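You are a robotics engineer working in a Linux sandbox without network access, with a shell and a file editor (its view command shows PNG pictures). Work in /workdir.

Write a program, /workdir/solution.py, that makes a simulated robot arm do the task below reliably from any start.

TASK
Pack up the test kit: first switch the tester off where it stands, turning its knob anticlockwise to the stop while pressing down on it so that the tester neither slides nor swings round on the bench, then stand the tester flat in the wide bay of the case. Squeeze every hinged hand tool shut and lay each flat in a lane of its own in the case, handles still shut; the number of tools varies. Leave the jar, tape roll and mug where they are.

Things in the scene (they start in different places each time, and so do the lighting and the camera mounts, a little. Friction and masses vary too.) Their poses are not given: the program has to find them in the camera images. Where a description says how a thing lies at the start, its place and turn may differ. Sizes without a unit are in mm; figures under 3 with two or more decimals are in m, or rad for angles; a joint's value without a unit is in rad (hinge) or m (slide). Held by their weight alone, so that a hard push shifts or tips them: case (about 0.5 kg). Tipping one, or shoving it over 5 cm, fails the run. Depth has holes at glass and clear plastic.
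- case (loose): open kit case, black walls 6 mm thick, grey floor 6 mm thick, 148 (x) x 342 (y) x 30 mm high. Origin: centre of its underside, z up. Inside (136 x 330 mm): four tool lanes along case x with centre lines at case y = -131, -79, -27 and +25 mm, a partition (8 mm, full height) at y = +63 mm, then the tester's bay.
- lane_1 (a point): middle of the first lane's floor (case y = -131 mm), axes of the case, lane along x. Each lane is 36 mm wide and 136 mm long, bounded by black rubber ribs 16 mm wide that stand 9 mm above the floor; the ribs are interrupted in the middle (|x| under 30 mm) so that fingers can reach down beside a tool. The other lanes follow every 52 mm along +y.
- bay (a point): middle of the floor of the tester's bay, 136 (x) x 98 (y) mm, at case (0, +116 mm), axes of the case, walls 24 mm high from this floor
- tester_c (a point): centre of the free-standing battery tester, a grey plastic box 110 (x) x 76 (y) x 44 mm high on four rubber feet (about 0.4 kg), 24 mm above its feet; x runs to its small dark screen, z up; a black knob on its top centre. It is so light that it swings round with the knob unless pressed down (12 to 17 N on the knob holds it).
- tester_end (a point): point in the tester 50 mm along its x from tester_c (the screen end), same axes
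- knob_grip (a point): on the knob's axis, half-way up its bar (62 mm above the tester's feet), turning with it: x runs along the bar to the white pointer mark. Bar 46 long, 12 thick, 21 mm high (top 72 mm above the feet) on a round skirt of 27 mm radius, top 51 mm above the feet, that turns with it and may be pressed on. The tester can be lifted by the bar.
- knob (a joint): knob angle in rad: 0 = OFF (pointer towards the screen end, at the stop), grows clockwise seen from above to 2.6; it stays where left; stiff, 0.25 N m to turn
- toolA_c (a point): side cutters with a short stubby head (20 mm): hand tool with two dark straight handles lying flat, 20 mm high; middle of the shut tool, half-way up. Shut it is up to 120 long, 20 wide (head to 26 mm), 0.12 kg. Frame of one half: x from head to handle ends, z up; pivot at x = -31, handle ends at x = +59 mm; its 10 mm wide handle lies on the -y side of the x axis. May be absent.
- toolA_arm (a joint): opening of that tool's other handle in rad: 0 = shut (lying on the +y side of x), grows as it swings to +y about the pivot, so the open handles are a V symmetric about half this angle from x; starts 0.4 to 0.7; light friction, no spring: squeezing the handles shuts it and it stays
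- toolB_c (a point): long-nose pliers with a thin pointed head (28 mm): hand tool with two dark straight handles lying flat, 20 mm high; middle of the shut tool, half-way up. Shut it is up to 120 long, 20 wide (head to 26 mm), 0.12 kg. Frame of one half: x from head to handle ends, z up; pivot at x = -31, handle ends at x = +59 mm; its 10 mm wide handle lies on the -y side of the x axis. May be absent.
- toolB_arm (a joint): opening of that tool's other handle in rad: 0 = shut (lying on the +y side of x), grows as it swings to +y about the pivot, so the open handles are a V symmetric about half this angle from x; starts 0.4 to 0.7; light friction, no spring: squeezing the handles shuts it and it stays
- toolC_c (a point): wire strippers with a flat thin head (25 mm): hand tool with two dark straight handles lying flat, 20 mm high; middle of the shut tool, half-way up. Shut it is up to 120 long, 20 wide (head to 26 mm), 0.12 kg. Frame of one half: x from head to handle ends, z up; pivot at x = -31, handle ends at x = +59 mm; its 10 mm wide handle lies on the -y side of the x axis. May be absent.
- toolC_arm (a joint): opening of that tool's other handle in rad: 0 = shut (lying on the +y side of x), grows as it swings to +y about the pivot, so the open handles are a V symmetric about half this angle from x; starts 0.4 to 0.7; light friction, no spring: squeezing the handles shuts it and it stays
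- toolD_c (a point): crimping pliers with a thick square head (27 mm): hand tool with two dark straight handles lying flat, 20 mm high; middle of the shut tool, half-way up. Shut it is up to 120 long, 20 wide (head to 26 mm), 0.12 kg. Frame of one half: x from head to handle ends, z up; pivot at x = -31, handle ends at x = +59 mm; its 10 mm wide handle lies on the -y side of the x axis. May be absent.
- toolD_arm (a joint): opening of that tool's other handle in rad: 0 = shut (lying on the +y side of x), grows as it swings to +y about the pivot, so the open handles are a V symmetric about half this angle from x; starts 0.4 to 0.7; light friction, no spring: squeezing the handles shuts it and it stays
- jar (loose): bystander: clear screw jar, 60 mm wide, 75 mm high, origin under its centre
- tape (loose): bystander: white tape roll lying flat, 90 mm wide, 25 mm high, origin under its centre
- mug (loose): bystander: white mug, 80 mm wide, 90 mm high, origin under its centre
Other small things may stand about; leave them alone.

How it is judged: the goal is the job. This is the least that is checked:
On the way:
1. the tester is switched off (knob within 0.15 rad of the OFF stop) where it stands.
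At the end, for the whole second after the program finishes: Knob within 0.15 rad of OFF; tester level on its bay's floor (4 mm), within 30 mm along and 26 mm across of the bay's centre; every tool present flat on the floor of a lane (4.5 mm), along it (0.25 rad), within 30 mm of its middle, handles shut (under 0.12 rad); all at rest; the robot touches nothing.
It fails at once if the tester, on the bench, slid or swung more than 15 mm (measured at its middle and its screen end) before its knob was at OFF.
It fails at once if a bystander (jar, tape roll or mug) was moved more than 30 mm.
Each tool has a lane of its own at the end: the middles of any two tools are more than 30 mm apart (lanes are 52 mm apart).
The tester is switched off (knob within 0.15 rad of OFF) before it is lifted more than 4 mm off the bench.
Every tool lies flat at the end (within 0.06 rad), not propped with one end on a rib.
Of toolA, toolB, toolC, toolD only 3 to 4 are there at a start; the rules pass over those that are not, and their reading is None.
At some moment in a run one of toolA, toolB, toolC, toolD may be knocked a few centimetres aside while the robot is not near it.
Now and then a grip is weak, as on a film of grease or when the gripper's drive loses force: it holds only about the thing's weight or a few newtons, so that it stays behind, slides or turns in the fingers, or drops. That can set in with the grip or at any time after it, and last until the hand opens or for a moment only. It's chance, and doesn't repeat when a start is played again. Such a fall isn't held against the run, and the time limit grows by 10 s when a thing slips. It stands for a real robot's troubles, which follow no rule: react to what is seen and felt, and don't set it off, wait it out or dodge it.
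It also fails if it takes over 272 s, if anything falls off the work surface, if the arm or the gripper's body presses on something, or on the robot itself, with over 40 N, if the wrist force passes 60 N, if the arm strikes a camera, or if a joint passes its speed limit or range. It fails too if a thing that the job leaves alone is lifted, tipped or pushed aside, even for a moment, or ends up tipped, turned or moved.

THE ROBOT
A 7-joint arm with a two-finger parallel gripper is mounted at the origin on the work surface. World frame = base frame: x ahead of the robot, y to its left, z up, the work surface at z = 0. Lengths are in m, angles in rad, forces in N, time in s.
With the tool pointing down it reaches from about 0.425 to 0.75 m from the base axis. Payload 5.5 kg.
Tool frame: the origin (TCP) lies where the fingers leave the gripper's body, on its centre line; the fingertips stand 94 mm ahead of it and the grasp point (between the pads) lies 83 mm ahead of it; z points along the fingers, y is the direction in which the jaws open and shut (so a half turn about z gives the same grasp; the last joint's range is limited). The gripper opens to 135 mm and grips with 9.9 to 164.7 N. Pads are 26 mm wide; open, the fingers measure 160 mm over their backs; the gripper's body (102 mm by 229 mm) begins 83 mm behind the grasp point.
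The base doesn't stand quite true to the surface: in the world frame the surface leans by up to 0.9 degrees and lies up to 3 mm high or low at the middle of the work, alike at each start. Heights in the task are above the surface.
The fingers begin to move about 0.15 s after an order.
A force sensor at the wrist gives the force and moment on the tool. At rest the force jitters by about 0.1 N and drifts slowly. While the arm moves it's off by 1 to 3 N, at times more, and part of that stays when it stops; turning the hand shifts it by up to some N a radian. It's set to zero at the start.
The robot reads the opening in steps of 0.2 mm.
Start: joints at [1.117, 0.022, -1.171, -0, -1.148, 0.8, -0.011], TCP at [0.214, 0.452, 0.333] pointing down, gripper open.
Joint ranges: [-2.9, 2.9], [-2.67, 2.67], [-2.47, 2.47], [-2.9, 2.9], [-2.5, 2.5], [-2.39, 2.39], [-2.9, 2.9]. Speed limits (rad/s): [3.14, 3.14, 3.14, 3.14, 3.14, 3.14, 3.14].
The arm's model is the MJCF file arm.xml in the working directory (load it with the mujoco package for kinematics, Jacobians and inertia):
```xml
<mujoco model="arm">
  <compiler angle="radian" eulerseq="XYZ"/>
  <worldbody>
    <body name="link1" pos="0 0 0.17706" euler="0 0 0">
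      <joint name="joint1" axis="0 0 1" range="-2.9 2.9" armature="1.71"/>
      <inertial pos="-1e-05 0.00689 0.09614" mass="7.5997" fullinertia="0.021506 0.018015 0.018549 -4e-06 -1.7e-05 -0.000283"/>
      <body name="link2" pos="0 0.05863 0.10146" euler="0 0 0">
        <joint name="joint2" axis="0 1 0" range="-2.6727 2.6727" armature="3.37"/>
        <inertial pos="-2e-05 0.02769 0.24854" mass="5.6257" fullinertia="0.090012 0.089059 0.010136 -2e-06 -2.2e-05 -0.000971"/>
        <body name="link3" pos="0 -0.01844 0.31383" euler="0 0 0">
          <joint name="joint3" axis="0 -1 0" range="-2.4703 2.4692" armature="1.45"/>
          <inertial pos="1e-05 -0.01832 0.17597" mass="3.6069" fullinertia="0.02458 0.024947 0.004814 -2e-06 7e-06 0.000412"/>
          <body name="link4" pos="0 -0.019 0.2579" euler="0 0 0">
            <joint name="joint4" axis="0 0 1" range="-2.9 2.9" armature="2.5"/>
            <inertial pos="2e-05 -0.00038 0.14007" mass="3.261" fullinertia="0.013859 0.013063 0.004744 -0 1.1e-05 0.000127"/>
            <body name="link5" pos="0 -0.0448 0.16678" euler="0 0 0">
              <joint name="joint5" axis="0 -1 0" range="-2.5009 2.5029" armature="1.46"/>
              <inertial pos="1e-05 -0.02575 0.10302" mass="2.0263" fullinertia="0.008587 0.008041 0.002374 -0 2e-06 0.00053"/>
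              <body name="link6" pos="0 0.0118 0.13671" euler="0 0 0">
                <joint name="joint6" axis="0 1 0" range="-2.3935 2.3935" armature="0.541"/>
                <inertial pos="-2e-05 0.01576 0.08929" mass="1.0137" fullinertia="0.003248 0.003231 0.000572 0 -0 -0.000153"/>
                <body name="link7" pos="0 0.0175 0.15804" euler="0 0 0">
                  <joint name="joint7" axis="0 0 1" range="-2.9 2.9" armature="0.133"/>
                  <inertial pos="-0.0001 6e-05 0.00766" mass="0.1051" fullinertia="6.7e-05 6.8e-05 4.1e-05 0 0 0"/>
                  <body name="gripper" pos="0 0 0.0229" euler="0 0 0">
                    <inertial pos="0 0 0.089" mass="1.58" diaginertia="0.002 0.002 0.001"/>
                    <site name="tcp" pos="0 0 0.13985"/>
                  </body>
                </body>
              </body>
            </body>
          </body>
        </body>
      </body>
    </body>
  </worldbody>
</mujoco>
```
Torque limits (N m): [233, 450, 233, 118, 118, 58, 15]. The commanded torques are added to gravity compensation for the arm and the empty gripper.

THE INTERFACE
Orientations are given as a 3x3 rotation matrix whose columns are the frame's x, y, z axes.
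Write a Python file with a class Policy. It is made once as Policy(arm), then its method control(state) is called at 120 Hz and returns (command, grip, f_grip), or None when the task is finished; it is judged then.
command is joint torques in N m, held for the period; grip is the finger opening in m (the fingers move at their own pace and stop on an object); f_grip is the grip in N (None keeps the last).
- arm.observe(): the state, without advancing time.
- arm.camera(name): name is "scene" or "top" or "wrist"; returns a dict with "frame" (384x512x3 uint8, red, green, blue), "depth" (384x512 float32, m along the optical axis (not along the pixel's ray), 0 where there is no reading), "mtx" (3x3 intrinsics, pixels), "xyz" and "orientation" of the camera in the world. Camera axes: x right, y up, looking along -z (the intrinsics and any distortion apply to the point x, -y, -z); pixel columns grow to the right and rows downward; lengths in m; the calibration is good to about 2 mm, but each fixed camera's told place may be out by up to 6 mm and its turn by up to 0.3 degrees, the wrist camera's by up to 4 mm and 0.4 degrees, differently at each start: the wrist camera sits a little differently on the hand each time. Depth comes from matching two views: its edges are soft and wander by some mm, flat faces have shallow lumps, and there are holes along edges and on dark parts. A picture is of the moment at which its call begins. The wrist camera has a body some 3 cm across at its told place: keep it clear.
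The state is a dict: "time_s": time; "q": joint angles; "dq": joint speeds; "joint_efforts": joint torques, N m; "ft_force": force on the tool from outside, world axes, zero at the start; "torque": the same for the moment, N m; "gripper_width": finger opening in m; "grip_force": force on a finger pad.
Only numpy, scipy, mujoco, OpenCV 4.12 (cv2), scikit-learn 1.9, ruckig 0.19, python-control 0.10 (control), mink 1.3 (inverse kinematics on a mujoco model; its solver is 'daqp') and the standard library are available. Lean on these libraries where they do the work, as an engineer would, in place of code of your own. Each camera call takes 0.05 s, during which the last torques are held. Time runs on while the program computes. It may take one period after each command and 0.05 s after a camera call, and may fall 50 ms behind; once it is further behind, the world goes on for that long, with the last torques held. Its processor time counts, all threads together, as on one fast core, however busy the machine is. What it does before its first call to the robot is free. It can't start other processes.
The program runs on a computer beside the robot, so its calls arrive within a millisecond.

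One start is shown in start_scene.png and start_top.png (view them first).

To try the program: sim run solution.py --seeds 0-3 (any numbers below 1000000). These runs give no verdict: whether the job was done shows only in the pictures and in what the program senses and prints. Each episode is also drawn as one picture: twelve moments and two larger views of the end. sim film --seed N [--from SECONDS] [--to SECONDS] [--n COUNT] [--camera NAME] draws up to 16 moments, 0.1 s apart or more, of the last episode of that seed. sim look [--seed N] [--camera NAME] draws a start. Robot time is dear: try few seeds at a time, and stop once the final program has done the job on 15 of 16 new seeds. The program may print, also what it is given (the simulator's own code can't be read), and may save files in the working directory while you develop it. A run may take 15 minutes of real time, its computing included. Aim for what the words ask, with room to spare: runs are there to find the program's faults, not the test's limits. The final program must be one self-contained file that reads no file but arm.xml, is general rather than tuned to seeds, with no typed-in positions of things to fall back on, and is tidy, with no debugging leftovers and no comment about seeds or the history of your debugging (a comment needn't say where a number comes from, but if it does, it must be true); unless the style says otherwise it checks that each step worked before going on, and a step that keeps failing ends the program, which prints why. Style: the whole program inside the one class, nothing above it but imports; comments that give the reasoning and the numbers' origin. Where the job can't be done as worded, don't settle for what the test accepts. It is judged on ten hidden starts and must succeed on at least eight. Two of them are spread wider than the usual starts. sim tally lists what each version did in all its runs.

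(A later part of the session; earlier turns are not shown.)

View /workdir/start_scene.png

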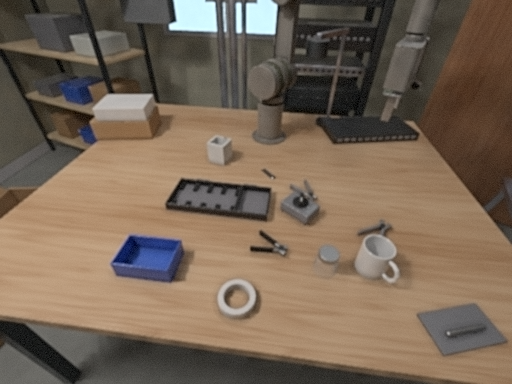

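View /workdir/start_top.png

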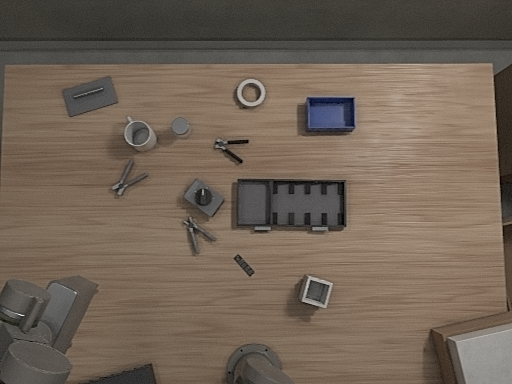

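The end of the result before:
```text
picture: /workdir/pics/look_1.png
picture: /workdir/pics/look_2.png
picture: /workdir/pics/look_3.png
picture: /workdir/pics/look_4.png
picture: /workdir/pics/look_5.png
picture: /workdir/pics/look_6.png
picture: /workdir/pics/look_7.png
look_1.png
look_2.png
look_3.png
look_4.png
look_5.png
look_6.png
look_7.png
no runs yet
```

```bash
cd /workdir; python -c "
import cv2,numpy as np
im=[cv2.imread(f'pics/look_{i}.png') for i in range(1,8)]
print([i.shape for i in im])
cv2.imwrite('m.png',np.vstack([np.hstack(im[:3]),np.hstack(im[3:6])]))"
```

View /workdir/m.png

View /workdir/pics/look_7.png

```text
[(384, 512, 3), (384, 512, 3), (384, 512, 3), (384, 512, 3), (384, 512, 3), (384, 512, 3), (384, 512, 3)]
```

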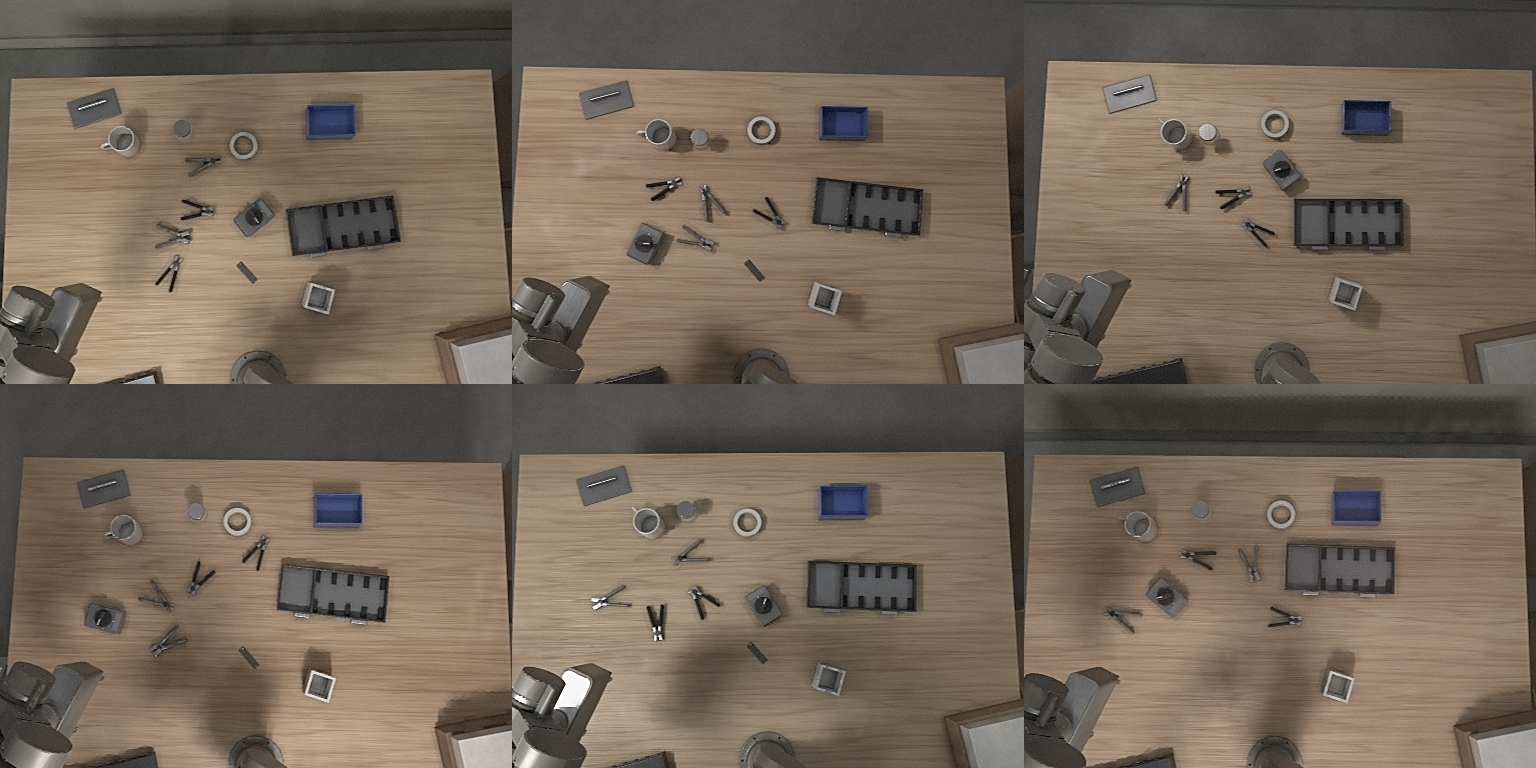

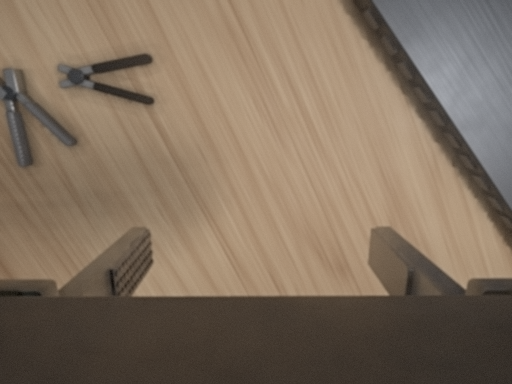

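```bash
mkdir -p /workdir/dev/data; cd /workdir; cat > dev/probe.py <<'EOF'
import numpy as np, mujoco, pickle, os, time
from scipy.spatial.transform import Rotation as Rot
class Policy:
    DT=1/120
    def __init__(s,arm):
        s.arm=arm
        s.m=mujoco.MjModel.from_xml_path('arm.xml'); s.d=mujoco.MjData(s.m)
        s.J=np.zeros((6,7)); s.M=np.zeros((7,7))
        s.grip=0.135; s.fg=30; s.I=np.zeros(7)
        s.gen=s.job(); s.log=[]; s.shots=[]
    def fk(s,q):
        s.d.qpos[:]=q; mujoco.mj_kinematics(s.m,s.d); mujoco.mj_comPos(s.m,s.d)
        R=s.d.site_xmat[0].reshape(3,3).copy(); p=s.d.site_xpos[0]+0.094*R[:,2]
        mujoco.mj_jac(s.m,s.d,s.J[:3],s.J[3:],p,s.m.nbody-1)
        return p,R
    def down(s,yaw):
        return Rot.from_euler('z',yaw).as_matrix()@np.diag([-1.,1,-1])
    def ik(s,p,R,q,n=3):
        q=q.copy()
        for _ in range(n):
            pc,Rc=s.fk(q); e=np.r_[p-pc,Rot.from_matrix(R@Rc.T).as_rotvec()]
            J=s.J; Jp=J.T@np.linalg.inv(J@J.T+1e-6*np.eye(6))
            g=np.zeros(7); g[5]=0.8-q[5]; g[3]=-q[3]
            q+=Jp@e+0.02*(g-Jp@(J@g))
        return q
    def move(s,p,yaw,T):
        p0,y0=s.p.copy(),s.yaw; n=int(T*120)
        for i in range(1,n+1):
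            u=i/n; u=u**3*(10-15*u+6*u*u)
            s.p=p0+u*(np.array(p)-p0); s.yaw=y0+u*(yaw-y0); yield
    def wait(s,T):
        for i in range(int(T*120)): yield
    def shot(s,n):
        c=s.arm.camera(n); c['name']=n; c['q']=s.st['q']; c['tip']=s.fk(s.st['q']); c['w']=s.st['gripper_width']; s.shots.append(c)
    def job(s):
        s.shot('top'); s.shot('scene'); s.shot('wrist'); s.shot('top')
        print(s.p,s.fk(s.st['q']))
        for p,y in [((.5,.35,.2),0.6),((.55,.15,.2),0),((.55,.15,.12),0),((.55,-.2,.2),0),((.55,-.2,.2),1.5),((.65,-.2,.2),2.3)]:
            yield from s.move(p,y,1.5); yield from s.wait(.6)
            print(s.p-s.fk(s.st['q'])[0],s.st['q'].round(2),s.st['ft_force'],s.st['torque'])
            s.shot('wrist')
            if p[2]==.12: s.grip=0.0
        pickle.dump((s.shots,s.log),open(f'dev/data/probe_{time.time():.0f}_{os.getpid()}.pkl','wb'))
    def control(s,st):
        s.st=st; q=np.array(st['q']); dq=np.array(st['dq'])
        if not hasattr(s,'qd'):
            s.qd=q.copy(); s.vd=np.zeros(7); s.p,R=s.fk(q); s.yaw=np.arctan2(-R[1,0],-R[0,0])
        try: next(s.gen)
        except StopIteration: return None
        qn=s.ik(s.p,s.down(s.yaw),s.qd,2); v=(qn-s.qd)/s.DT; a=(v-s.vd)/s.DT; s.qd=qn; s.vd=v
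        s.fk(q); mujoco.mj_crb(s.m,s.d); mujoco.mj_fullM(s.m,s.M,s.d.qM) if hasattr(s.d,'qM') else mujoco.mj_fullM(s.m,s.d,s.M)
        w=25; e=qn-v*s.DT-q
        s.I+=e*s.DT
        tau=s.M@(np.clip(a,-20,20)+w*w*e+2*.9*w*(v-dq)+w*w*4*s.I)
        s.log.append(np.r_[st['time_s'],q,dq,e,tau,st['ft_force'],st['torque'],st['gripper_width'],st['joint_efforts'],s.M@a])
        return tau,s.grip,s.fg
EOF
python -c "
import mujoco;print(mujoco.__version__);print(mujoco.mj_fullM.__doc__)"; python -c "import matplotlib; print(matplotlib.__version__)"; sim run dev/probe.py --seeds 1; ls dev/data pics
```

```text
3.10.0
mj_fullM(m: mujoco._structs.MjModel, d: mujoco._structs.MjData, dst: typing.Annotated[numpy.typing.NDArray[numpy.float64], "[m, n]", "flags.writeable", "flags.c_contiguous"]) -> None

Convert sparse inertia matrix into full (i.e. dense) matrix.

3.11.2
seed 1: stopped at 0.20 s: the program stopped with an error, or used up its computing time (0.2 s)
  peaks (forces smoothed over 0.04 s; joint_speed as a share of its limit): {'wrist_N': 0.1, 'joint_speed': 0.0}
  printed:
    Traceback (most recent call last):
      File "/workdir/dev/probe.py", line 51, in control
        s.fk(q); mujoco.mj_crb(s.m,s.d); mujoco.mj_fullM(s.m,s.M,s.d.qM) if hasattr(s.d,'qM') else mujoco.mj_fullM(s.m,s.d,s.M)
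                                         ~~~~~~~~~~~~~~~^^^^^^^^^^^^^^^^
    TypeError: mj_fullM(): incompatible function arguments. The following argument types are supported:
        1. (m: mujoco._structs.MjModel, d: mujoco._structs.MjData, dst: typing.Annotated[numpy.typing.NDArray[numpy.float64], "[m, n]", "flags.writeable", "flags.c_contiguous"]) -> None
    
    Invoked with: <mujoco._structs.MjModel object at 0x7f4e4c8238b0>, array([[0., 0., 0., 0., 0., 0., 0.],
           [0., 0., 0., 0., 0., 0., 0.],
           [0., 0., 0., 0., 0., 0., 0.],
           [0., 0., 0., 0., 0., 0., 0.],
           [0., 0., 0., 0., 0., 0., 0.],
           [0., 0., 0., 0., 0., 0., 0.],
           [0., 0., 0., 0., 0., 0., 0.]]), array([0., 0., 0., 0., 0., 0., 0., 0., 0., 0., 0., 0., 0., 0., 0., 0., 0.,
           0., 0., 0., 0., 0., 0., 0., 0., 0., 0., 0.])
    [0.21405138 0.45146534 0.23816334] (array([0.21405138, 0.45146534, 0.23816334]), array([[-4.28434409e-01, -9.03572663e-01, -6.31834766e-04],
           [-9.03571929e-01,  4.28434868e-01, -1.15456676e-03],
           [ 1.31393501e-03,  7.62520295e-05, -9.99999134e-01]]))
1 run
dev/data:

pics:
look_1.png
look_2.png
look_3.png
look_4.png
look_5.png
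look_6.png
look_7.png
```

```bash
cd /workdir; sed -i "s/mujoco.mj_crb(s.m,s.d); mujoco.mj_fullM.*/mujoco.mj_makeM(s.m,s.d); mujoco.mj_fullM(s.m,s.d,s.M)/" dev/probe.py; sim run dev/probe.py --seeds 1; ls dev/data pics
```

```text
seed 1: ran (14.4 s)
  peaks (forces smoothed over 0.04 s; joint_speed as a share of its limit): {'wrist_N': 9.38, 'joint_speed': 0.6}
  printed:
    [0.21405138 0.45146534 0.23816334] (array([0.21405138, 0.45146534, 0.23816334]), array([[-4.28434409e-01, -9.03572663e-01, -6.31834766e-04],
           [-9.03571929e-01,  4.28434868e-01, -1.15456676e-03],
           [ 1.31393501e-03,  7.62520295e-05, -9.99999134e-01]]))
    [ 2.12473457e-04  6.93083058e-04 -4.97472901e-05] [ 0.6   0.35 -0.9   0.   -1.07  0.82  0.  ] [ 0.25841777  0.21405955 -0.23089552] [ 0.01018753 -0.00667967 -0.00139078]
    [-1.60150776e-04  1.81375747e-04  1.81959122e-05] [ 0.26  0.22 -1.05  0.   -1.08  0.79  0.26] [-0.69469103  0.0599359  -0.28686041] [ 0.0045705   0.02278221 -0.00646404]
    [-1.40795409e-04  1.84618620e-04  4.26118884e-05] [ 0.26  0.16 -1.3   0.   -0.89  0.78  0.26] [-0.38557025  0.31113505 -0.20067149] [ 0.01340968  0.01643243 -0.00224004]
    [ 4.14575838e-04  3.89976261e-04 -1.21821983e-06] [-0.36  0.25 -1.02  0.   -1.04  0.83 -0.36] [-0.52821292  0.11994278  0.17595401] [ 0.02271232  0.01845724 -0.0046791 ]
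    [ 1.70950547e-04 -1.69807242e-04 -9.34463119e-05] [-0.36  0.27 -1.    0.   -1.08  0.8  -1.86] [0.40649581 0.45138436 0.26052717] [ 0.01647287 -0.00792704  0.00623063]
    [ 1.80857512e-04 -2.35432520e-04  3.34017078e-05] [-0.31  0.64 -0.51  0.   -1.12  0.87 -2.61] [-0.12438753  0.69223172  0.02600219] [ 0.01729169 -0.01027802  0.00678176]
seed 1 drawn, picture: /workdir/pics/film_2_1.png
1 run
dev/data:
probe_1799217921_1526.pkl

pics:
film_2_1.png
look_1.png
look_2.png
look_3.png
look_4.png
look_5.png
look_6.png
look_7.png
```

```bash
cd /workdir; cat > dev/v1.py <<'EOF'
import pickle,glob,numpy as np,cv2
import matplotlib; matplotlib.use('Agg'); import matplotlib.pyplot as plt
np.set_printoptions(precision=4,suppress=True,linewidth=150)
sh,log=pickle.load(open(sorted(glob.glob('dev/data/probe*'))[-1],'rb'))
def cloud(c):
    K=np.array(c['mtx']);v,u=np.mgrid[:384,:512];d=c['depth']
    P=np.stack([(u-K[0,2])/K[0,0]*d,-(v-K[1,2])/K[1,1]*d,-d],-1)@np.array(c['orientation']).T+c['xyz']
    P[d==0]=np.nan;return P
for c in sh:
    print(c['name'],c.keys() if c is sh[0] else '',np.array(c['mtx']).ravel(),c['xyz'])
    if c['name']=='wrist':
        p,R=c['tip'];print(R.T@(c['xyz']-p),(R.T@c['orientation']).ravel())
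f,a=plt.subplots(4,4,figsize=(20,15))
for i,k in enumerate([0,1,4,5,6,7,8,9]):
    a.flat[2*i].imshow(sh[k]['frame']);a.flat[2*i+1].imshow(cloud(sh[k])[...,2],vmin=-.01,vmax=.05,cmap='turbo')
for x in a.flat:x.axis('off')
plt.tight_layout();plt.savefig('m.png')
L=np.array(log);f,a=plt.subplots(4,1,figsize=(16,14))
a[0].plot(L[:,0],L[:,15:22]);a[0].legend(range(7));a[1].plot(L[:,0],L[:,22:29]-L[:,43:50]);a[2].plot(L[:,0],L[:,29:32]);a[3].plot(L[:,0],L[:,8:15]);plt.tight_layout();plt.savefig('m2.png')
EOF
python dev/v1.py
```

View /workdir/m.png

View /workdir/m2.png

View /workdir/pics/film_2_1.png

```text
top dict_keys(['frame', 'depth', 'mtx', 'xyz', 'orientation', 'name', 'q', 'tip', 'w']) [466.4182   0.     255.0152   0.     466.4182 196.4233   0.       0.       1.    ] [0.4027 0.0086 1.4925]
scene  [261.5906   0.     257.2861   0.     261.5906 192.0304   0.       0.       1.    ] [1.2036 0.0483 0.5908]
wrist  [332.5786   0.     260.0467   0.     332.5786 196.836    0.       0.       1.    ] [0.1817 0.3766 0.4324]
[ 0.0817 -0.0028 -0.1941] [-0.0009  0.9649  0.2628  1.      0.0012 -0.0011 -0.0014  0.2628 -0.9649]
top  [466.4182   0.     255.0152   0.     466.4182 196.4233   0.       0.       1.    ] [0.4027 0.0086 1.4925]
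wrist  [332.5786   0.     260.0467   0.     332.5786 196.836    0.       0.       1.    ] [0.4341 0.301  0.3943]
[ 0.0817 -0.0028 -0.1941] [-0.0009  0.9649  0.2628  1.      0.0012 -0.0011 -0.0014  0.2628 -0.9649]
wrist  [332.5786   0.     260.0467   0.     332.5786 196.836    0.       0.       1.    ] [0.4684 0.147  0.3941]
[ 0.0817 -0.0028 -0.1941] [-0.0009  0.9649  0.2628  1.      0.0012 -0.0011 -0.0014  0.2628 -0.9649]
wrist  [332.5786   0.     260.0467   0.     332.5786 196.836    0.       0.       1.    ] [0.4684 0.147  0.3141]
[ 0.0817 -0.0028 -0.1941] [-0.0009  0.9649  0.2628  1.      0.0012 -0.0011 -0.0014  0.2628 -0.9649]
wrist  [332.5786   0.     260.0467   0.     332.5786 196.836    0.       0.       1.    ] [ 0.468  -0.2034  0.3942]
[ 0.0817 -0.0028 -0.1941] [-0.0009  0.9649  0.2628  1.      0.0012 -0.0011 -0.0014  0.2628 -0.9649]
wrist  [332.5786   0.     260.0467   0.     332.5786 196.836    0.       0.       1.    ] [ 0.5474 -0.2816  0.3942]
[ 0.0817 -0.0028 -0.1941] [-0.0009  0.9649  0.2628  1.      0.0012 -0.0011 -0.0014  0.2628 -0.9649]
wrist  [332.5786   0.     260.0467   0.     332.5786 196.836    0.       0.       1.    ] [ 0.7067 -0.2587  0.394 ]
[ 0.0817 -0.0028 -0.1941] [-0.0009  0.9649  0.2628  1.      0.0012 -0.0011 -0.0014  0.2628 -0.9649]
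```

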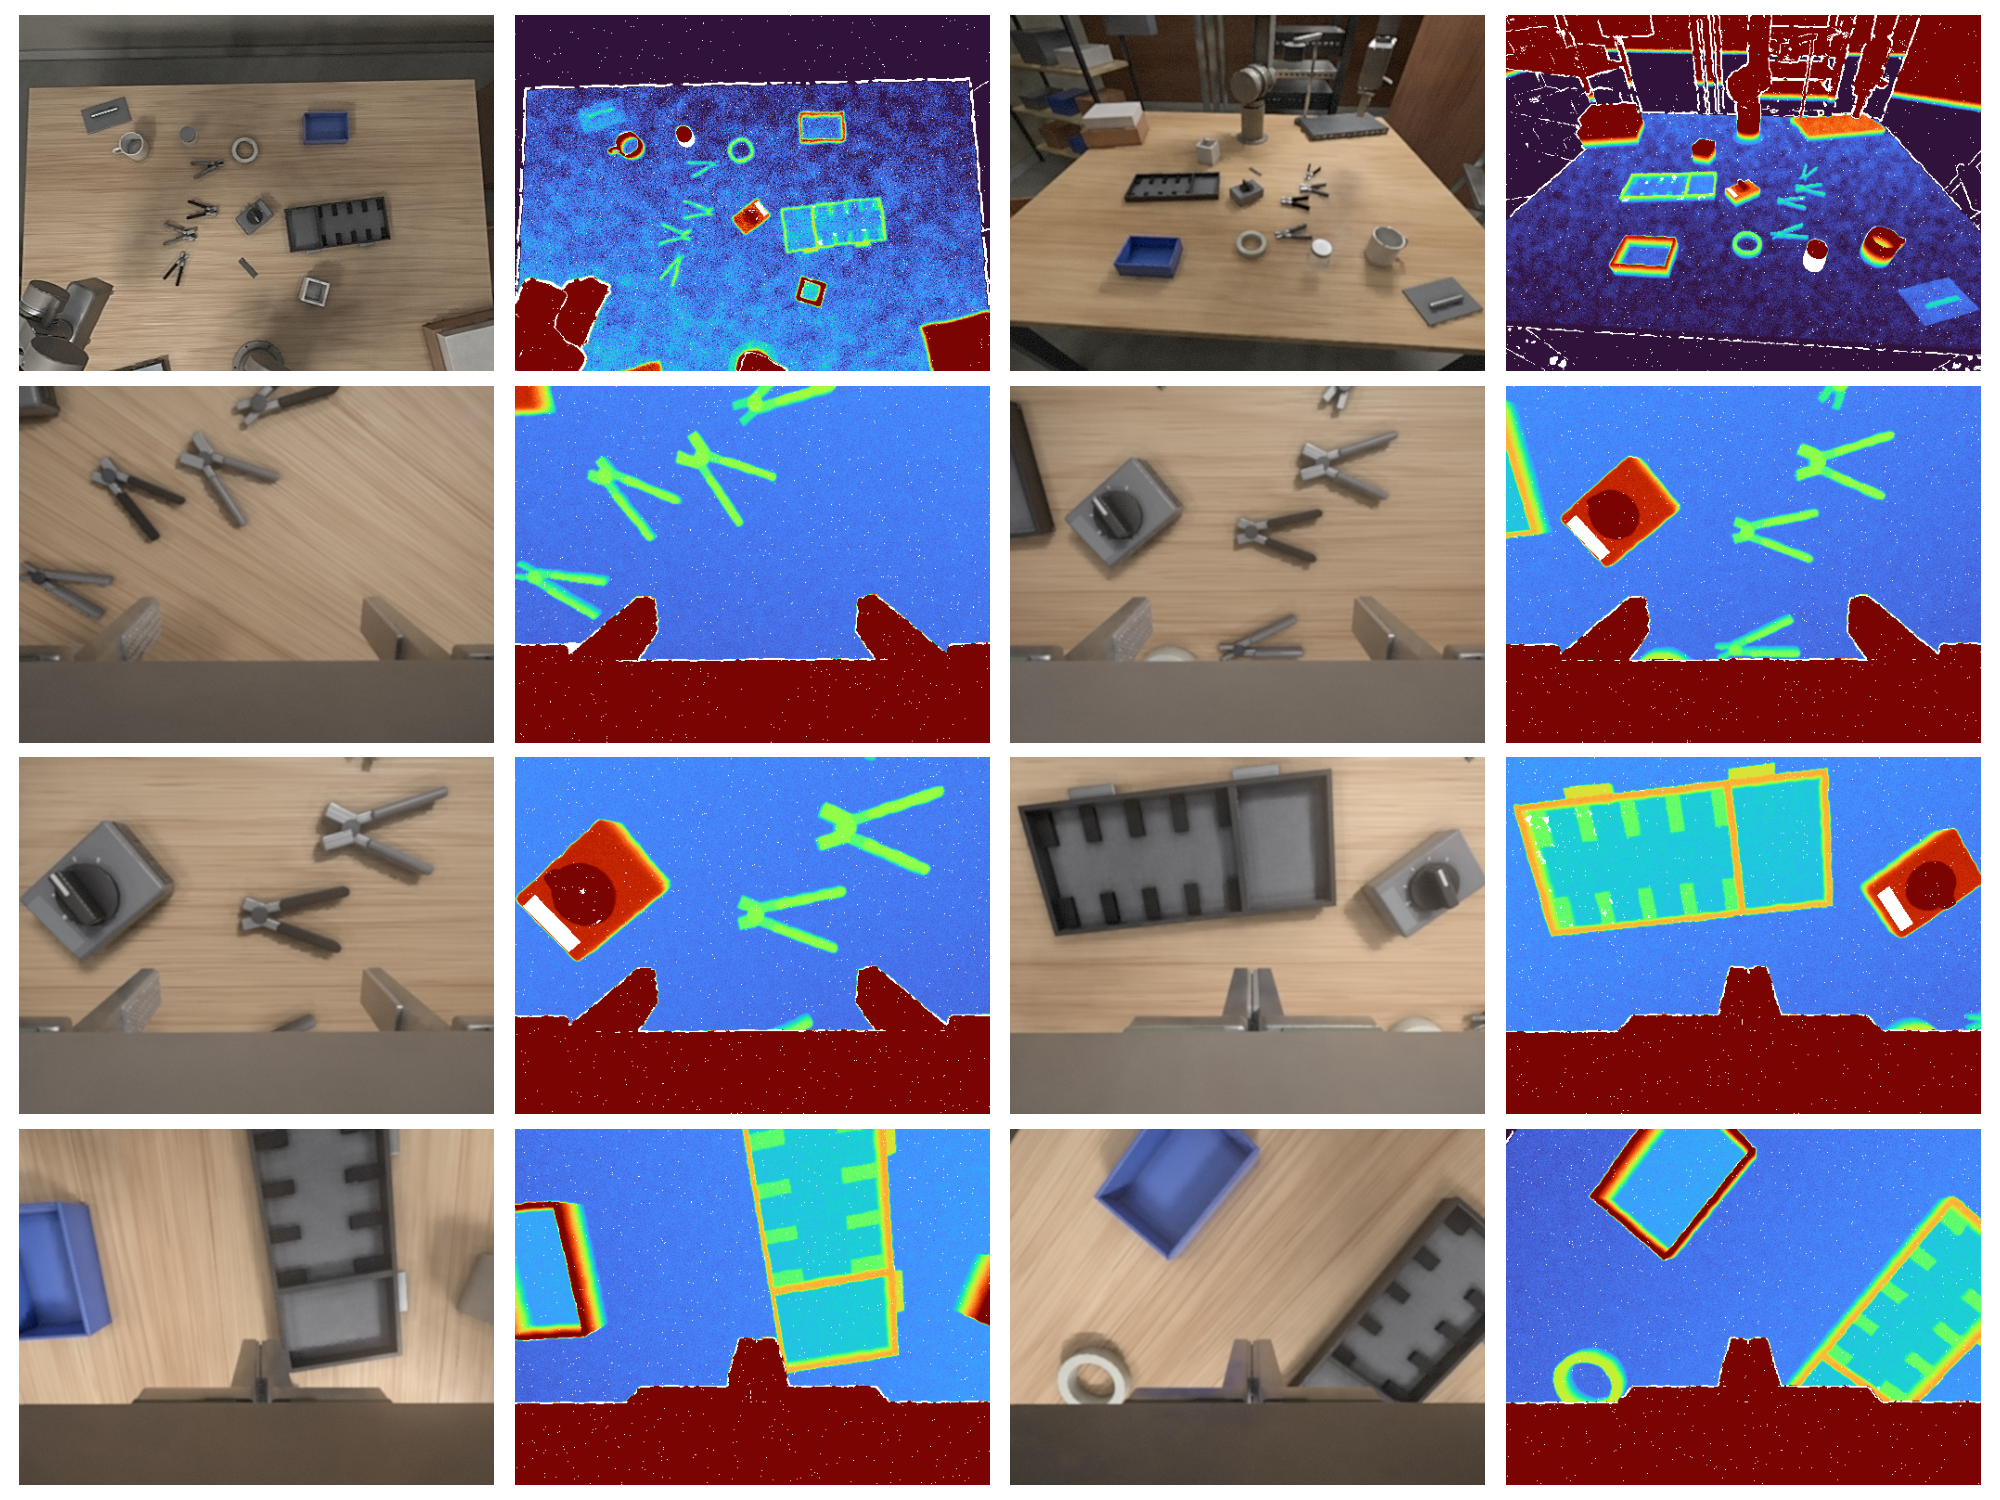

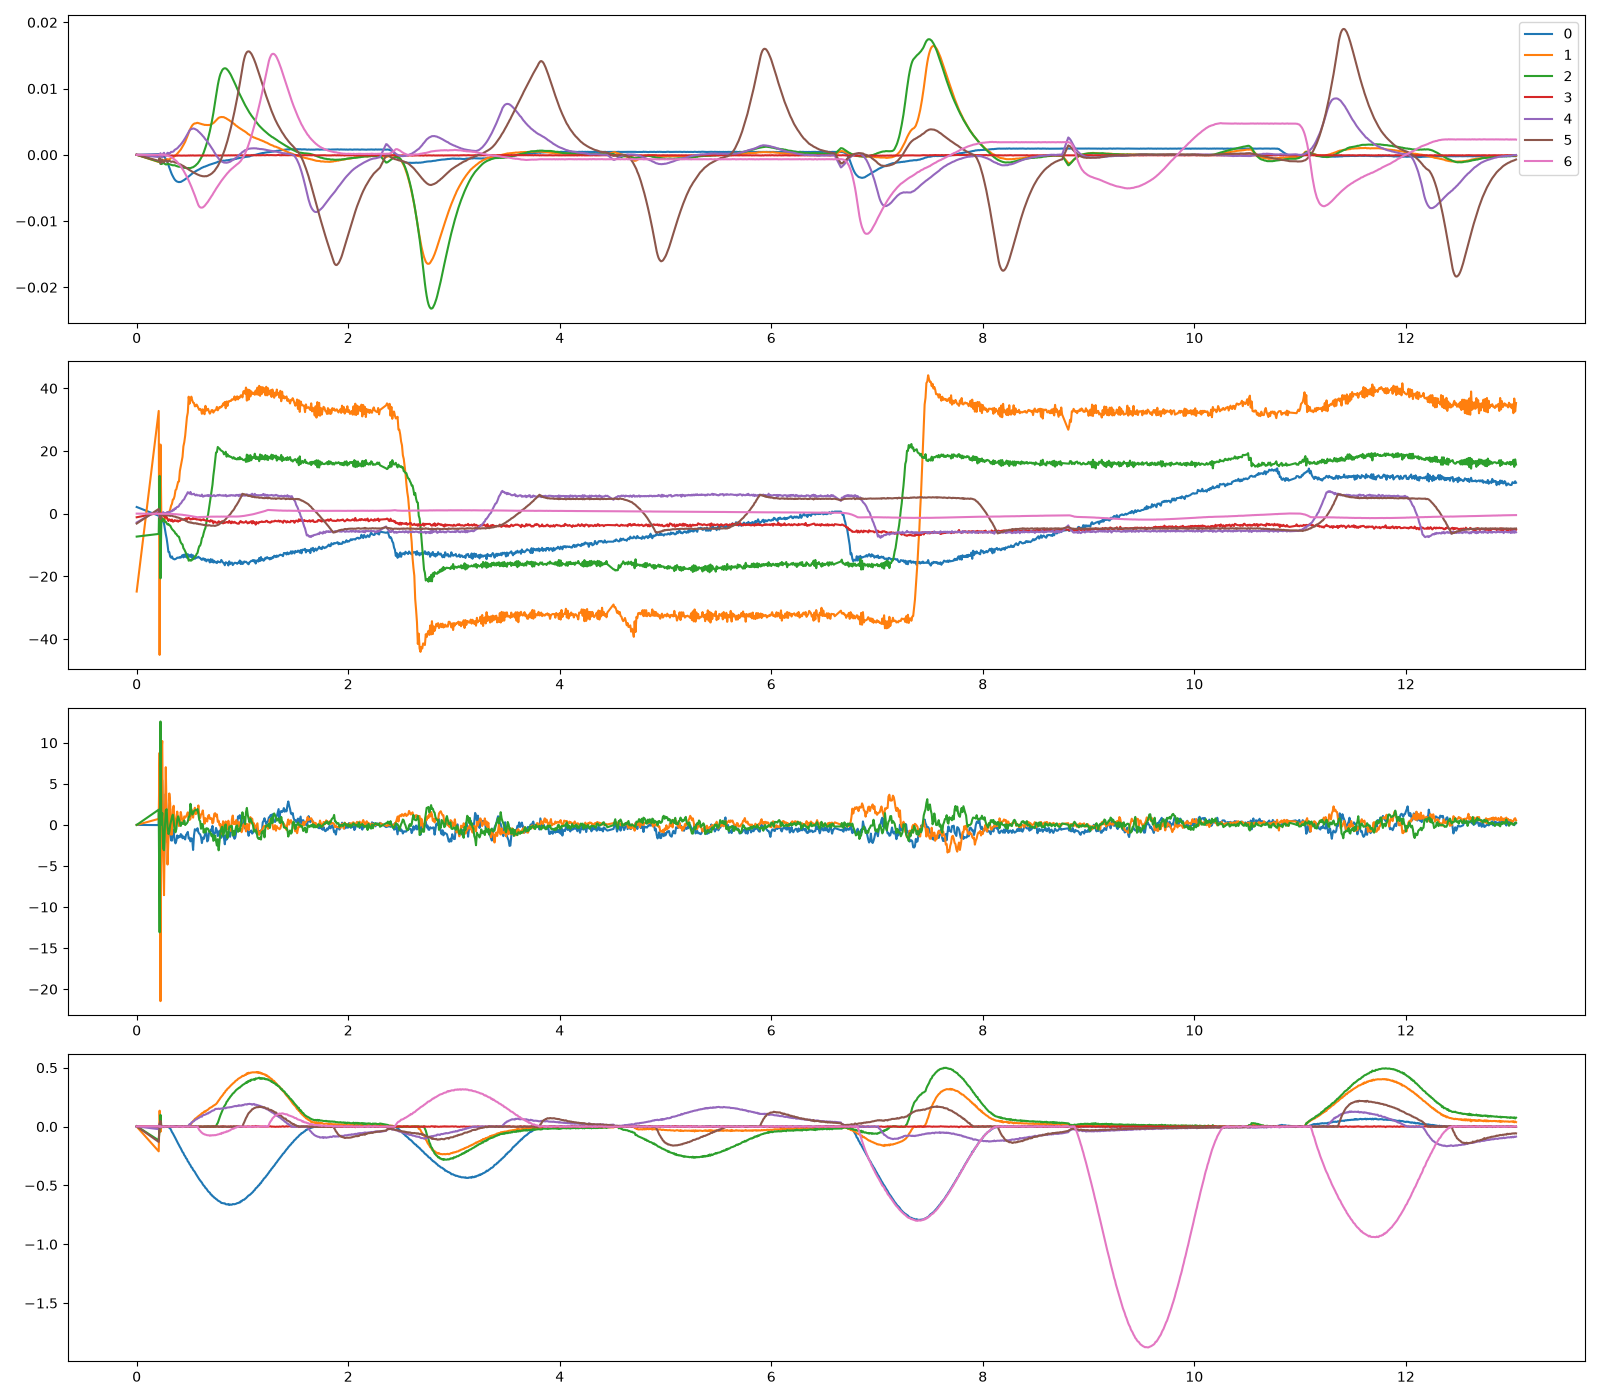

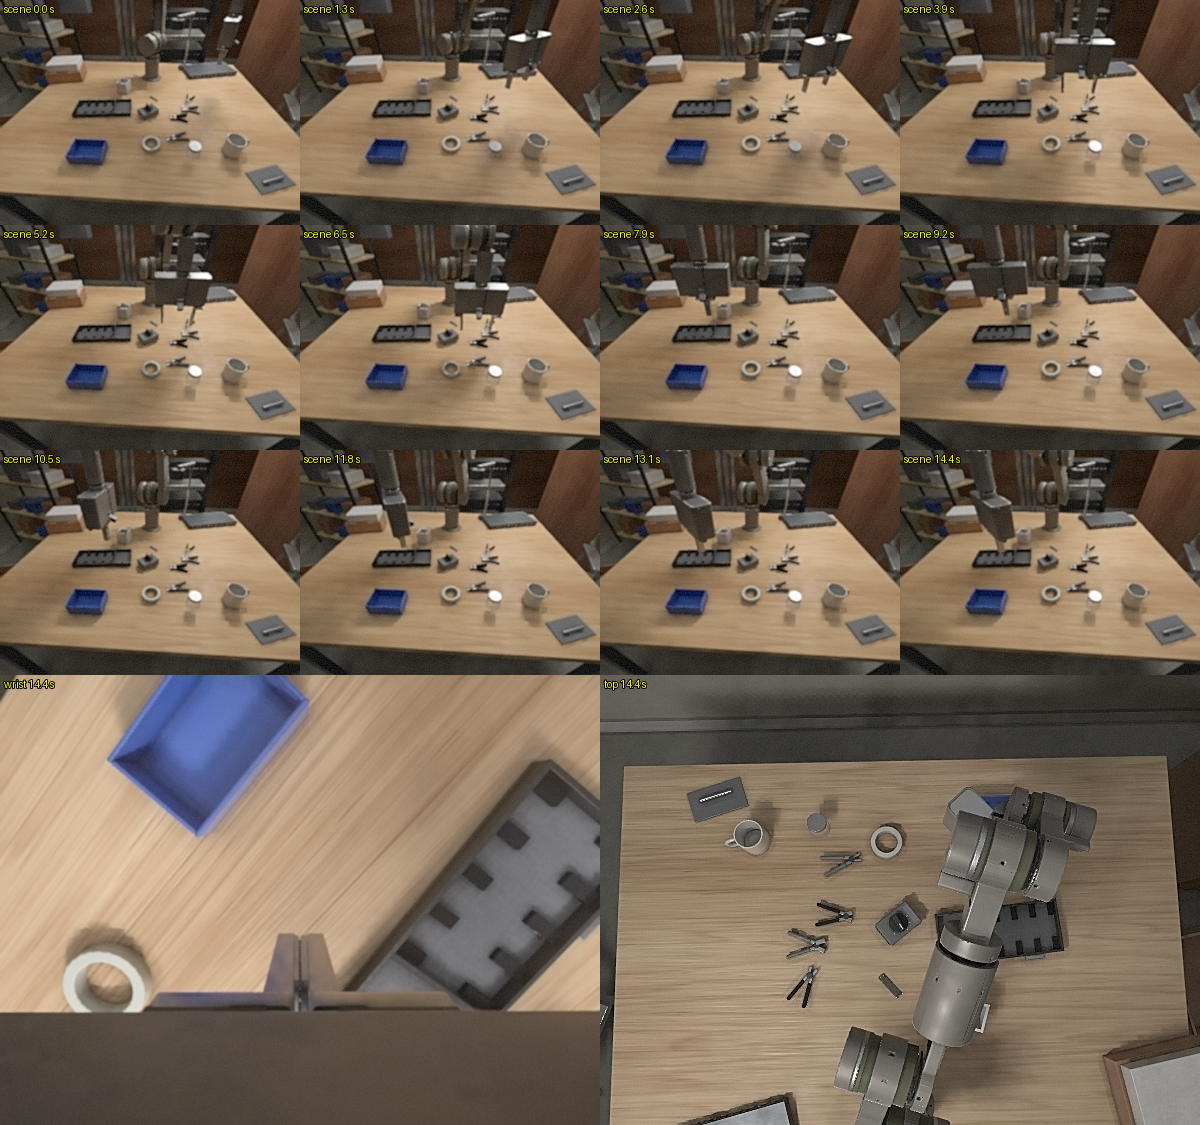

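```bash
cd /workdir; cat > dev/v2.py <<'EOF'
exec(open('dev/v1.py').read().split('for c in sh:')[0])
f,a=plt.subplots(3,3,figsize=(21,18))
for i,k in enumerate([6,7]):
    c=sh[k];p,R=c['tip'];P=(cloud(c).reshape(-1,3)-p)@R;P=P[(P[:,2]<.02)&(P[:,2]>-.12)]
    a[0,i].scatter(P[:,1],-P[:,2],c=P[:,0],s=1,cmap='turbo',vmin=-.02,vmax=.06);a[0,i].axis('equal');a[0,i].grid()
a[0,2].scatter(P[:,0],-P[:,2],c=P[:,1],s=1);a[0,2].axis('equal');a[0,2].grid()
P=cloud(sh[6]).reshape(-1,3);P=P[P[:,2]<.1]
def plane(P):
    m=np.abs(P[:,2])<.01
    for t in (.004,.002,.002):
        A=np.c_[P[:,:2],np.ones(len(P))];co=np.linalg.lstsq(A[m],P[m,2],rcond=None)[0];h=P[:,2]-A@co;m=abs(h)<t
    return co,h,h[m].std()
co,h,_=plane(P)
for ax,(x,y,r,v) in zip(a[1],[(.52,0.005,.08,(.04,.075)),(.53,.18,.08,(0,.025)),(.45,.25,.08,(0,.025))]):
    m=(abs(P[:,0]-x)<r)&(abs(P[:,1]-y)<r);s=ax.scatter(P[m,0],P[m,1],c=h[m],s=8,cmap='turbo',vmin=v[0],vmax=v[1]);ax.axis('equal');plt.colorbar(s);ax.grid()
a[2,0].imshow(sh[6]['frame'][50:240,:200]);a[2,1].imshow(sh[6]['frame'][10:240,240:490])
P=cloud(sh[7]).reshape(-1,3);P=P[P[:,2]<.1];co,h,_=plane(P);m=h>.003;s=a[2,2].scatter(P[m,0],P[m,1],c=h[m],s=1,cmap='turbo',vmin=0,vmax=.035);a[2,2].axis('equal');plt.colorbar(s)
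plt.tight_layout();plt.savefig('m.png',dpi=90)
for c in sh:
    P=cloud(c).reshape(-1,3);P=P[(P[:,2]<.1)&(P[:,0]<.95)&(P[:,0]>.1)];co,h,sd=plane(P);print(c['name'],co,co@[.55,0,1],sd)
L=np.array(log)[60:]
for j in range(7):
    v=L[:,8+j];acc=np.gradient(v,L[:,0]);m=abs(v)>.02
    if m.sum()>10:
        print(j,np.linalg.lstsq(np.c_[np.sign(v),v,np.ones(len(v))][m],(L[:,22+j]-L[:,43+j])[m],rcond=None)[0], v[np.abs(v)<.002].std())
print(L[500:510,22:29]);print(L[500:510,36:43]);print(L[200:210,1:15])
print(np.array(log)[:12,[0,2,9,23,37]])
EOF
python dev/v2.py
```

View /workdir/m.png

```text
top [-0.008   0.002   0.0017] -0.0026653003010556273 0.001132919291727846
scene [-0.0054  0.0001 -0.0036] -0.006583090778391799 0.0009739401437255305
wrist [-0.0065 -0.0015  0.0026] -0.0009866443984977331 0.0007948701552104989
top [-0.0081  0.0021  0.0018] -0.002628506711970401 0.0011335006262755236
wrist [-0.006  -0.0022  0.0025] -0.0007916439935686643 0.000770092288982814
wrist [-0.006  -0.0032  0.0027] -0.0006059999224043771 0.0007715468505380189
wrist [-0.0059 -0.0031  0.0028] -0.00045249273183053723 0.0007181296708611743
wrist [-0.0093 -0.0041  0.0045] -0.0006152453496604442 0.0008059372348971471
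wrist [-0.0072 -0.0016  0.0036] -0.0003510391641242377 0.0007715391522889998
wrist [-0.0098 -0.0013  0.0055] 6.56466659412604e-05 0.0007824430746388533
0 [11.6247  5.1024 -0.2253] 0.0010374862101147678
1 [32.6975 13.9424  0.2652] 0.0011045538786522812
2 [16.0434  5.4181 -0.0162] 0.001043809457911994
4 [ 5.6414  2.3503 -0.0637] 0.0010088627193084163
5 [4.7744 1.6893 0.0285] 0.0010261674522063391
6 [ 0.9299  0.5023 -0.0072] 0.0010229632079952382
[[ -6.6244 -31.3365 -18.0573  -3.4982   6.3356  -5.7574   0.6977]
 [ -6.6287 -32.6022 -18.1348  -3.8959   5.7622  -5.4643   0.6767]
 [ -6.9864 -32.2325 -18.0937  -4.0001   6.2062  -5.5349   0.6728]
 [ -6.5506 -31.733  -18.5789  -3.9276   5.9888  -5.2853   0.6464]
 [ -6.5947 -31.7833 -18.3537  -3.7145   5.8884  -5.3714   0.6683]
 [ -6.6231 -32.2692 -18.1392  -3.7625   6.0409  -5.2544   0.6534]
 [ -6.6213 -31.3935 -18.7077  -3.396    5.7244  -5.2814   0.6688]
 [ -6.2802 -32.0831 -17.7705  -4.0091   6.0915  -5.1668   0.6507]
 [ -6.4624 -31.9211 -18.5459  -3.8965   6.2151  -5.2387   0.6617]
 [ -6.6787 -32.6867 -17.8638  -3.0613   6.2086  -5.2031   0.6612]]
[[ -6.8422 -82.9884  23.3685  -5.5456   9.6908  -5.5909   0.7444]
 [ -6.6014 -82.1992  23.4673  -5.2649  10.2805  -5.6681   0.6871]
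 [ -6.6169 -83.2719  23.5219  -5.6333   9.7077  -5.3685   0.6563]
 [ -6.9719 -83.3105  23.5853  -5.7672  10.1159  -5.4153   0.6916]
 [ -6.5716 -82.681   23.2058  -5.6848  10.0039  -5.2554   0.6354]
 [ -6.62   -82.5024  23.1849  -5.4786   9.843   -5.3335   0.6423]
 [ -6.6184 -83.1504  23.5331  -5.5089   9.9621  -5.2317   0.6664]
 [ -6.643  -82.5636  23.187   -5.1974   9.6208  -5.2198   0.6744]
 [ -6.2407 -82.7667  23.7138  -5.7647  10.0068  -5.1169   0.6565]
 [ -6.5012 -82.941   23.3449  -5.6878  10.1324  -5.2181   0.6693]]
[[ 0.6006  0.3498 -0.8978  0.0001 -1.0741  0.8206  0.0013  0.0003  0.0082 -0.0015  0.0003 -0.0255 -0.023   0.0003]
 [ 0.6006  0.3498 -0.8978  0.0001 -1.0743  0.8203  0.0012 -0.0017  0.0009 -0.0012 -0.0016 -0.0254 -0.0208 -0.001 ]
 [ 0.6006  0.3498 -0.8978  0.0001 -1.0745  0.8202  0.0013  0.0005 -0.0003  0.0008 -0.0002 -0.0227 -0.0256 -0.0013]
 [ 0.6006  0.3498 -0.8978  0.     -1.0747  0.8199  0.0013 -0.0017  0.0017  0.0006 -0.0023 -0.026  -0.0279  0.0004]
 [ 0.6006  0.3498 -0.8978  0.0001 -1.075   0.8197  0.0013  0.0012  0.0005 -0.0031  0.0005 -0.031  -0.0298  0.0141]
 [ 0.6006  0.3498 -0.8977  0.0001 -1.0752  0.8194  0.0015 -0.0101 -0.0018  0.0001 -0.0002 -0.0304 -0.0307  0.0251]
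 [ 0.6005  0.3498 -0.8978  0.0001 -1.0755  0.8192  0.0017 -0.0093 -0.0052  0.0008  0.0001 -0.0352 -0.0306  0.0351]
 [ 0.6004  0.3498 -0.8977  0.0001 -1.0758  0.8189  0.0021 -0.0218  0.002  -0.001   0.0004 -0.0378 -0.0344  0.0418]
 [ 0.6002  0.3498 -0.8978  0.0001 -1.0761  0.8186  0.0024 -0.0251 -0.0015 -0.0003  0.0029 -0.0427 -0.0346  0.0436]
 [ 0.5999  0.3498 -0.8978  0.0001 -1.0765  0.8183  0.0029 -0.0374 -0.0013 -0.0012 -0.0007 -0.0431 -0.0366  0.0503]]
[[   0.        0.023    -0.0001 -146.9219  -40.0926]
 [   0.2083    0.0224   -0.2103  154.5315 -161.1004]
 [   0.2167    0.0217    0.1353  -44.884    76.855 ]
 [   0.225     0.022    -0.044    22.3261  -72.0636]
 [   0.2333    0.0221   -0.0014   -1.8451  -18.4988]
 [   0.2417    0.0222    0.0002   -1.5253  -42.6031]
 [   0.25      0.0221   -0.0012   -1.2407  -42.3192]
 [   0.2583    0.0221    0.0021   -1.7448  -42.0241]
 [   0.2667    0.0221   -0.0034    0.3453  -42.5443]
 [   0.275     0.0221    0.0025   -0.8855  -40.4529]
 [   0.2833    0.022    -0.0008    0.8373  -41.678 ]
 [   0.2917    0.0221   -0.0008    1.3765  -39.9111]]
```

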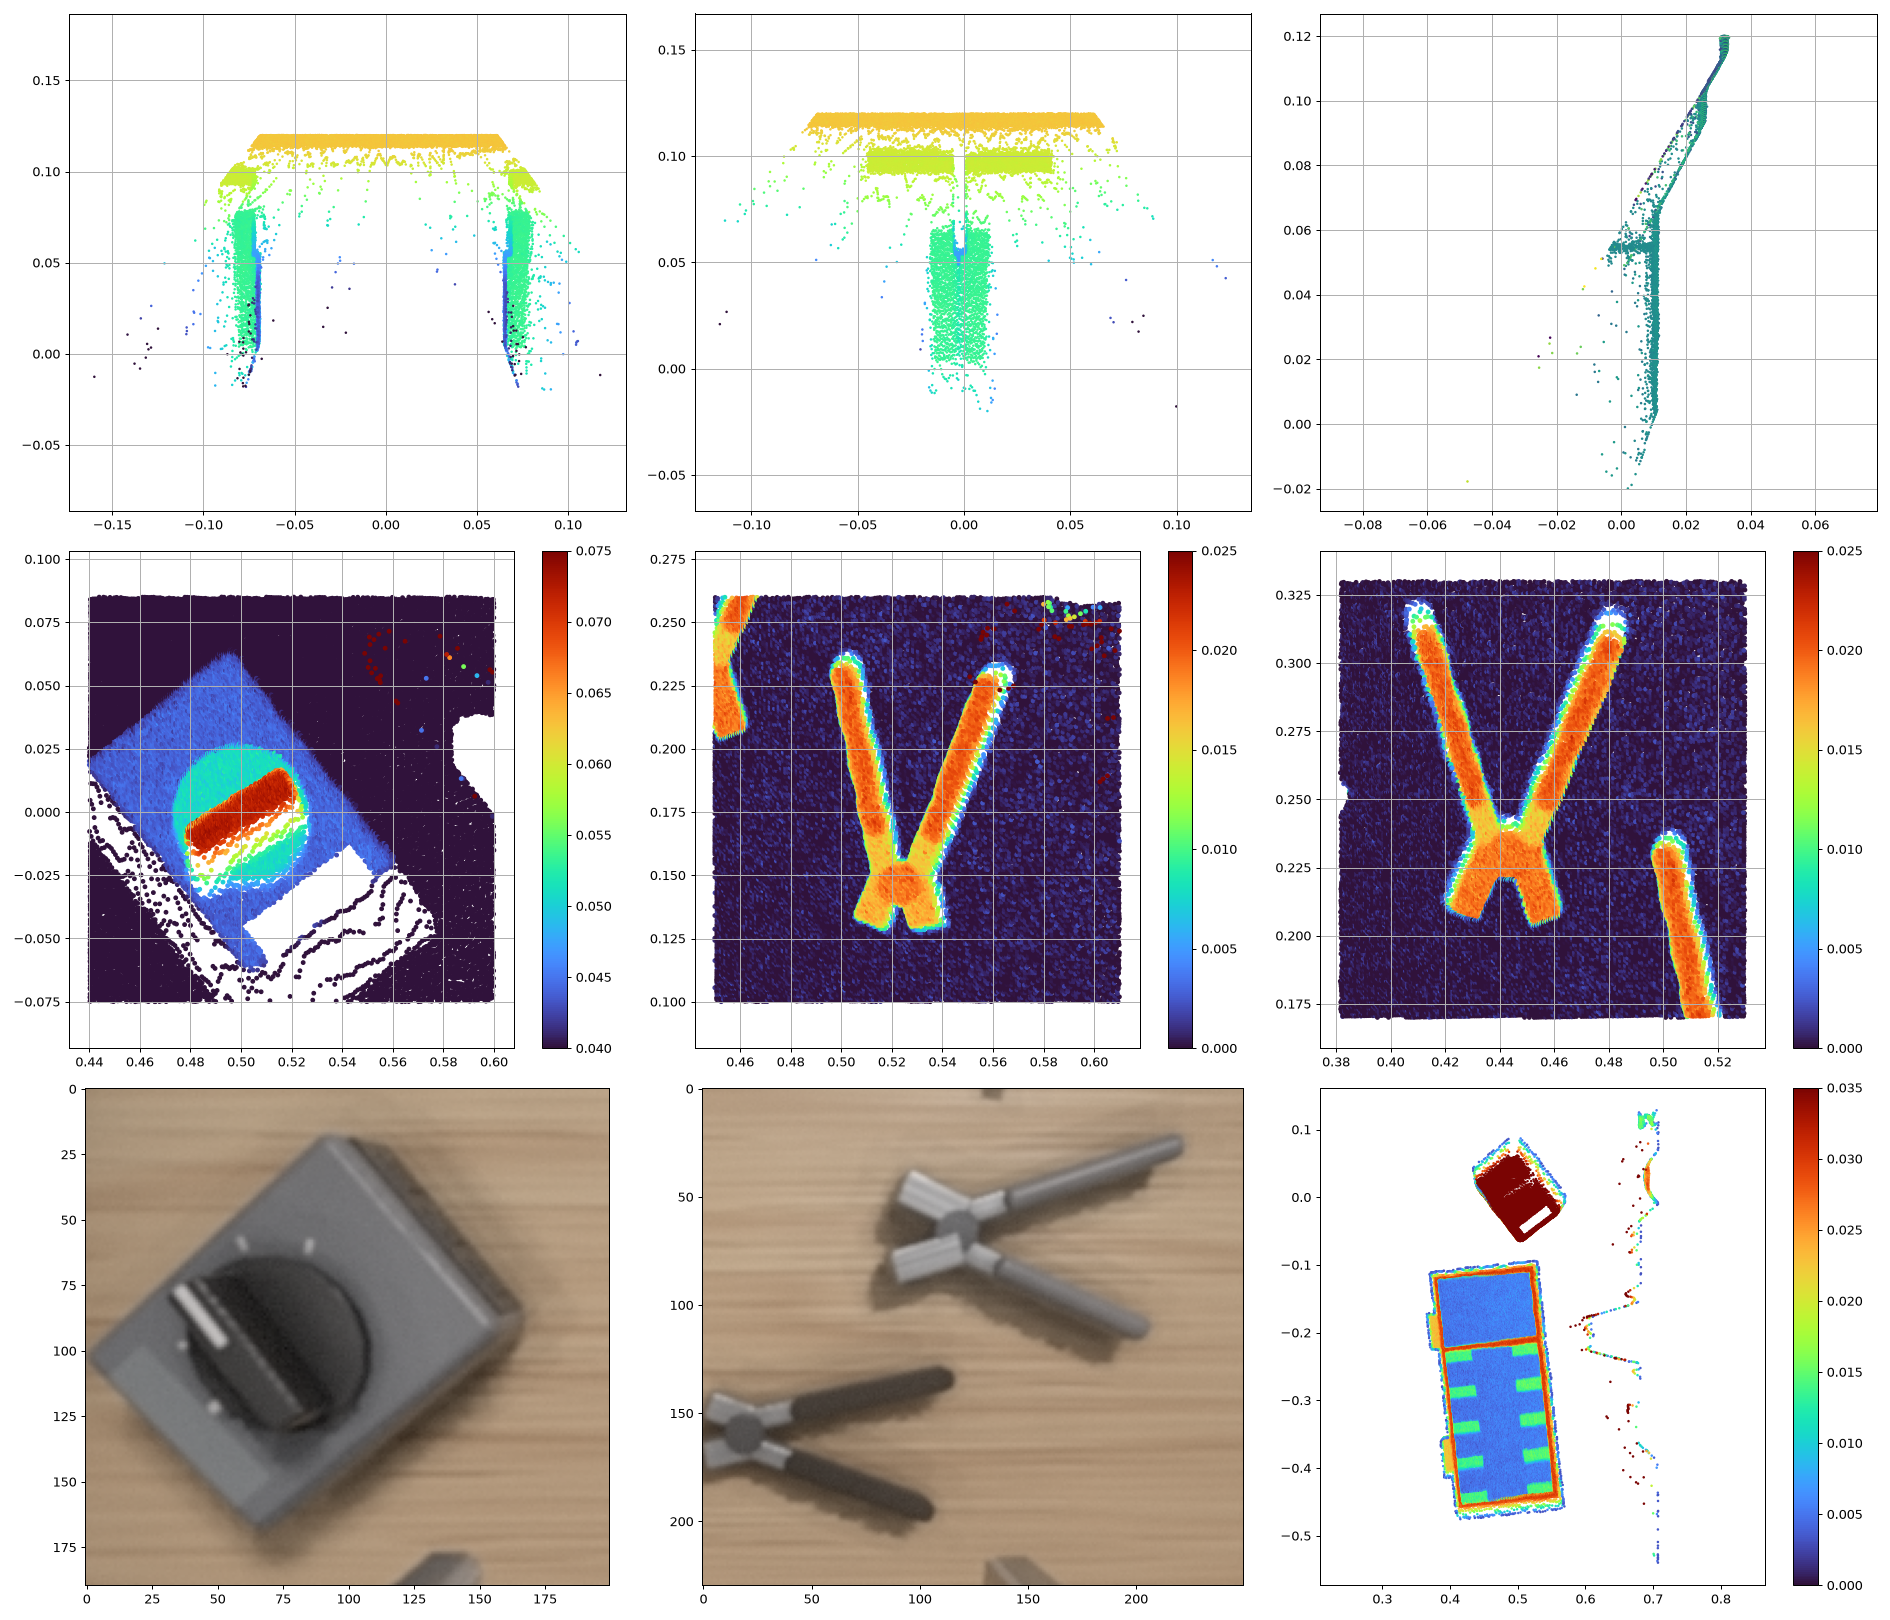

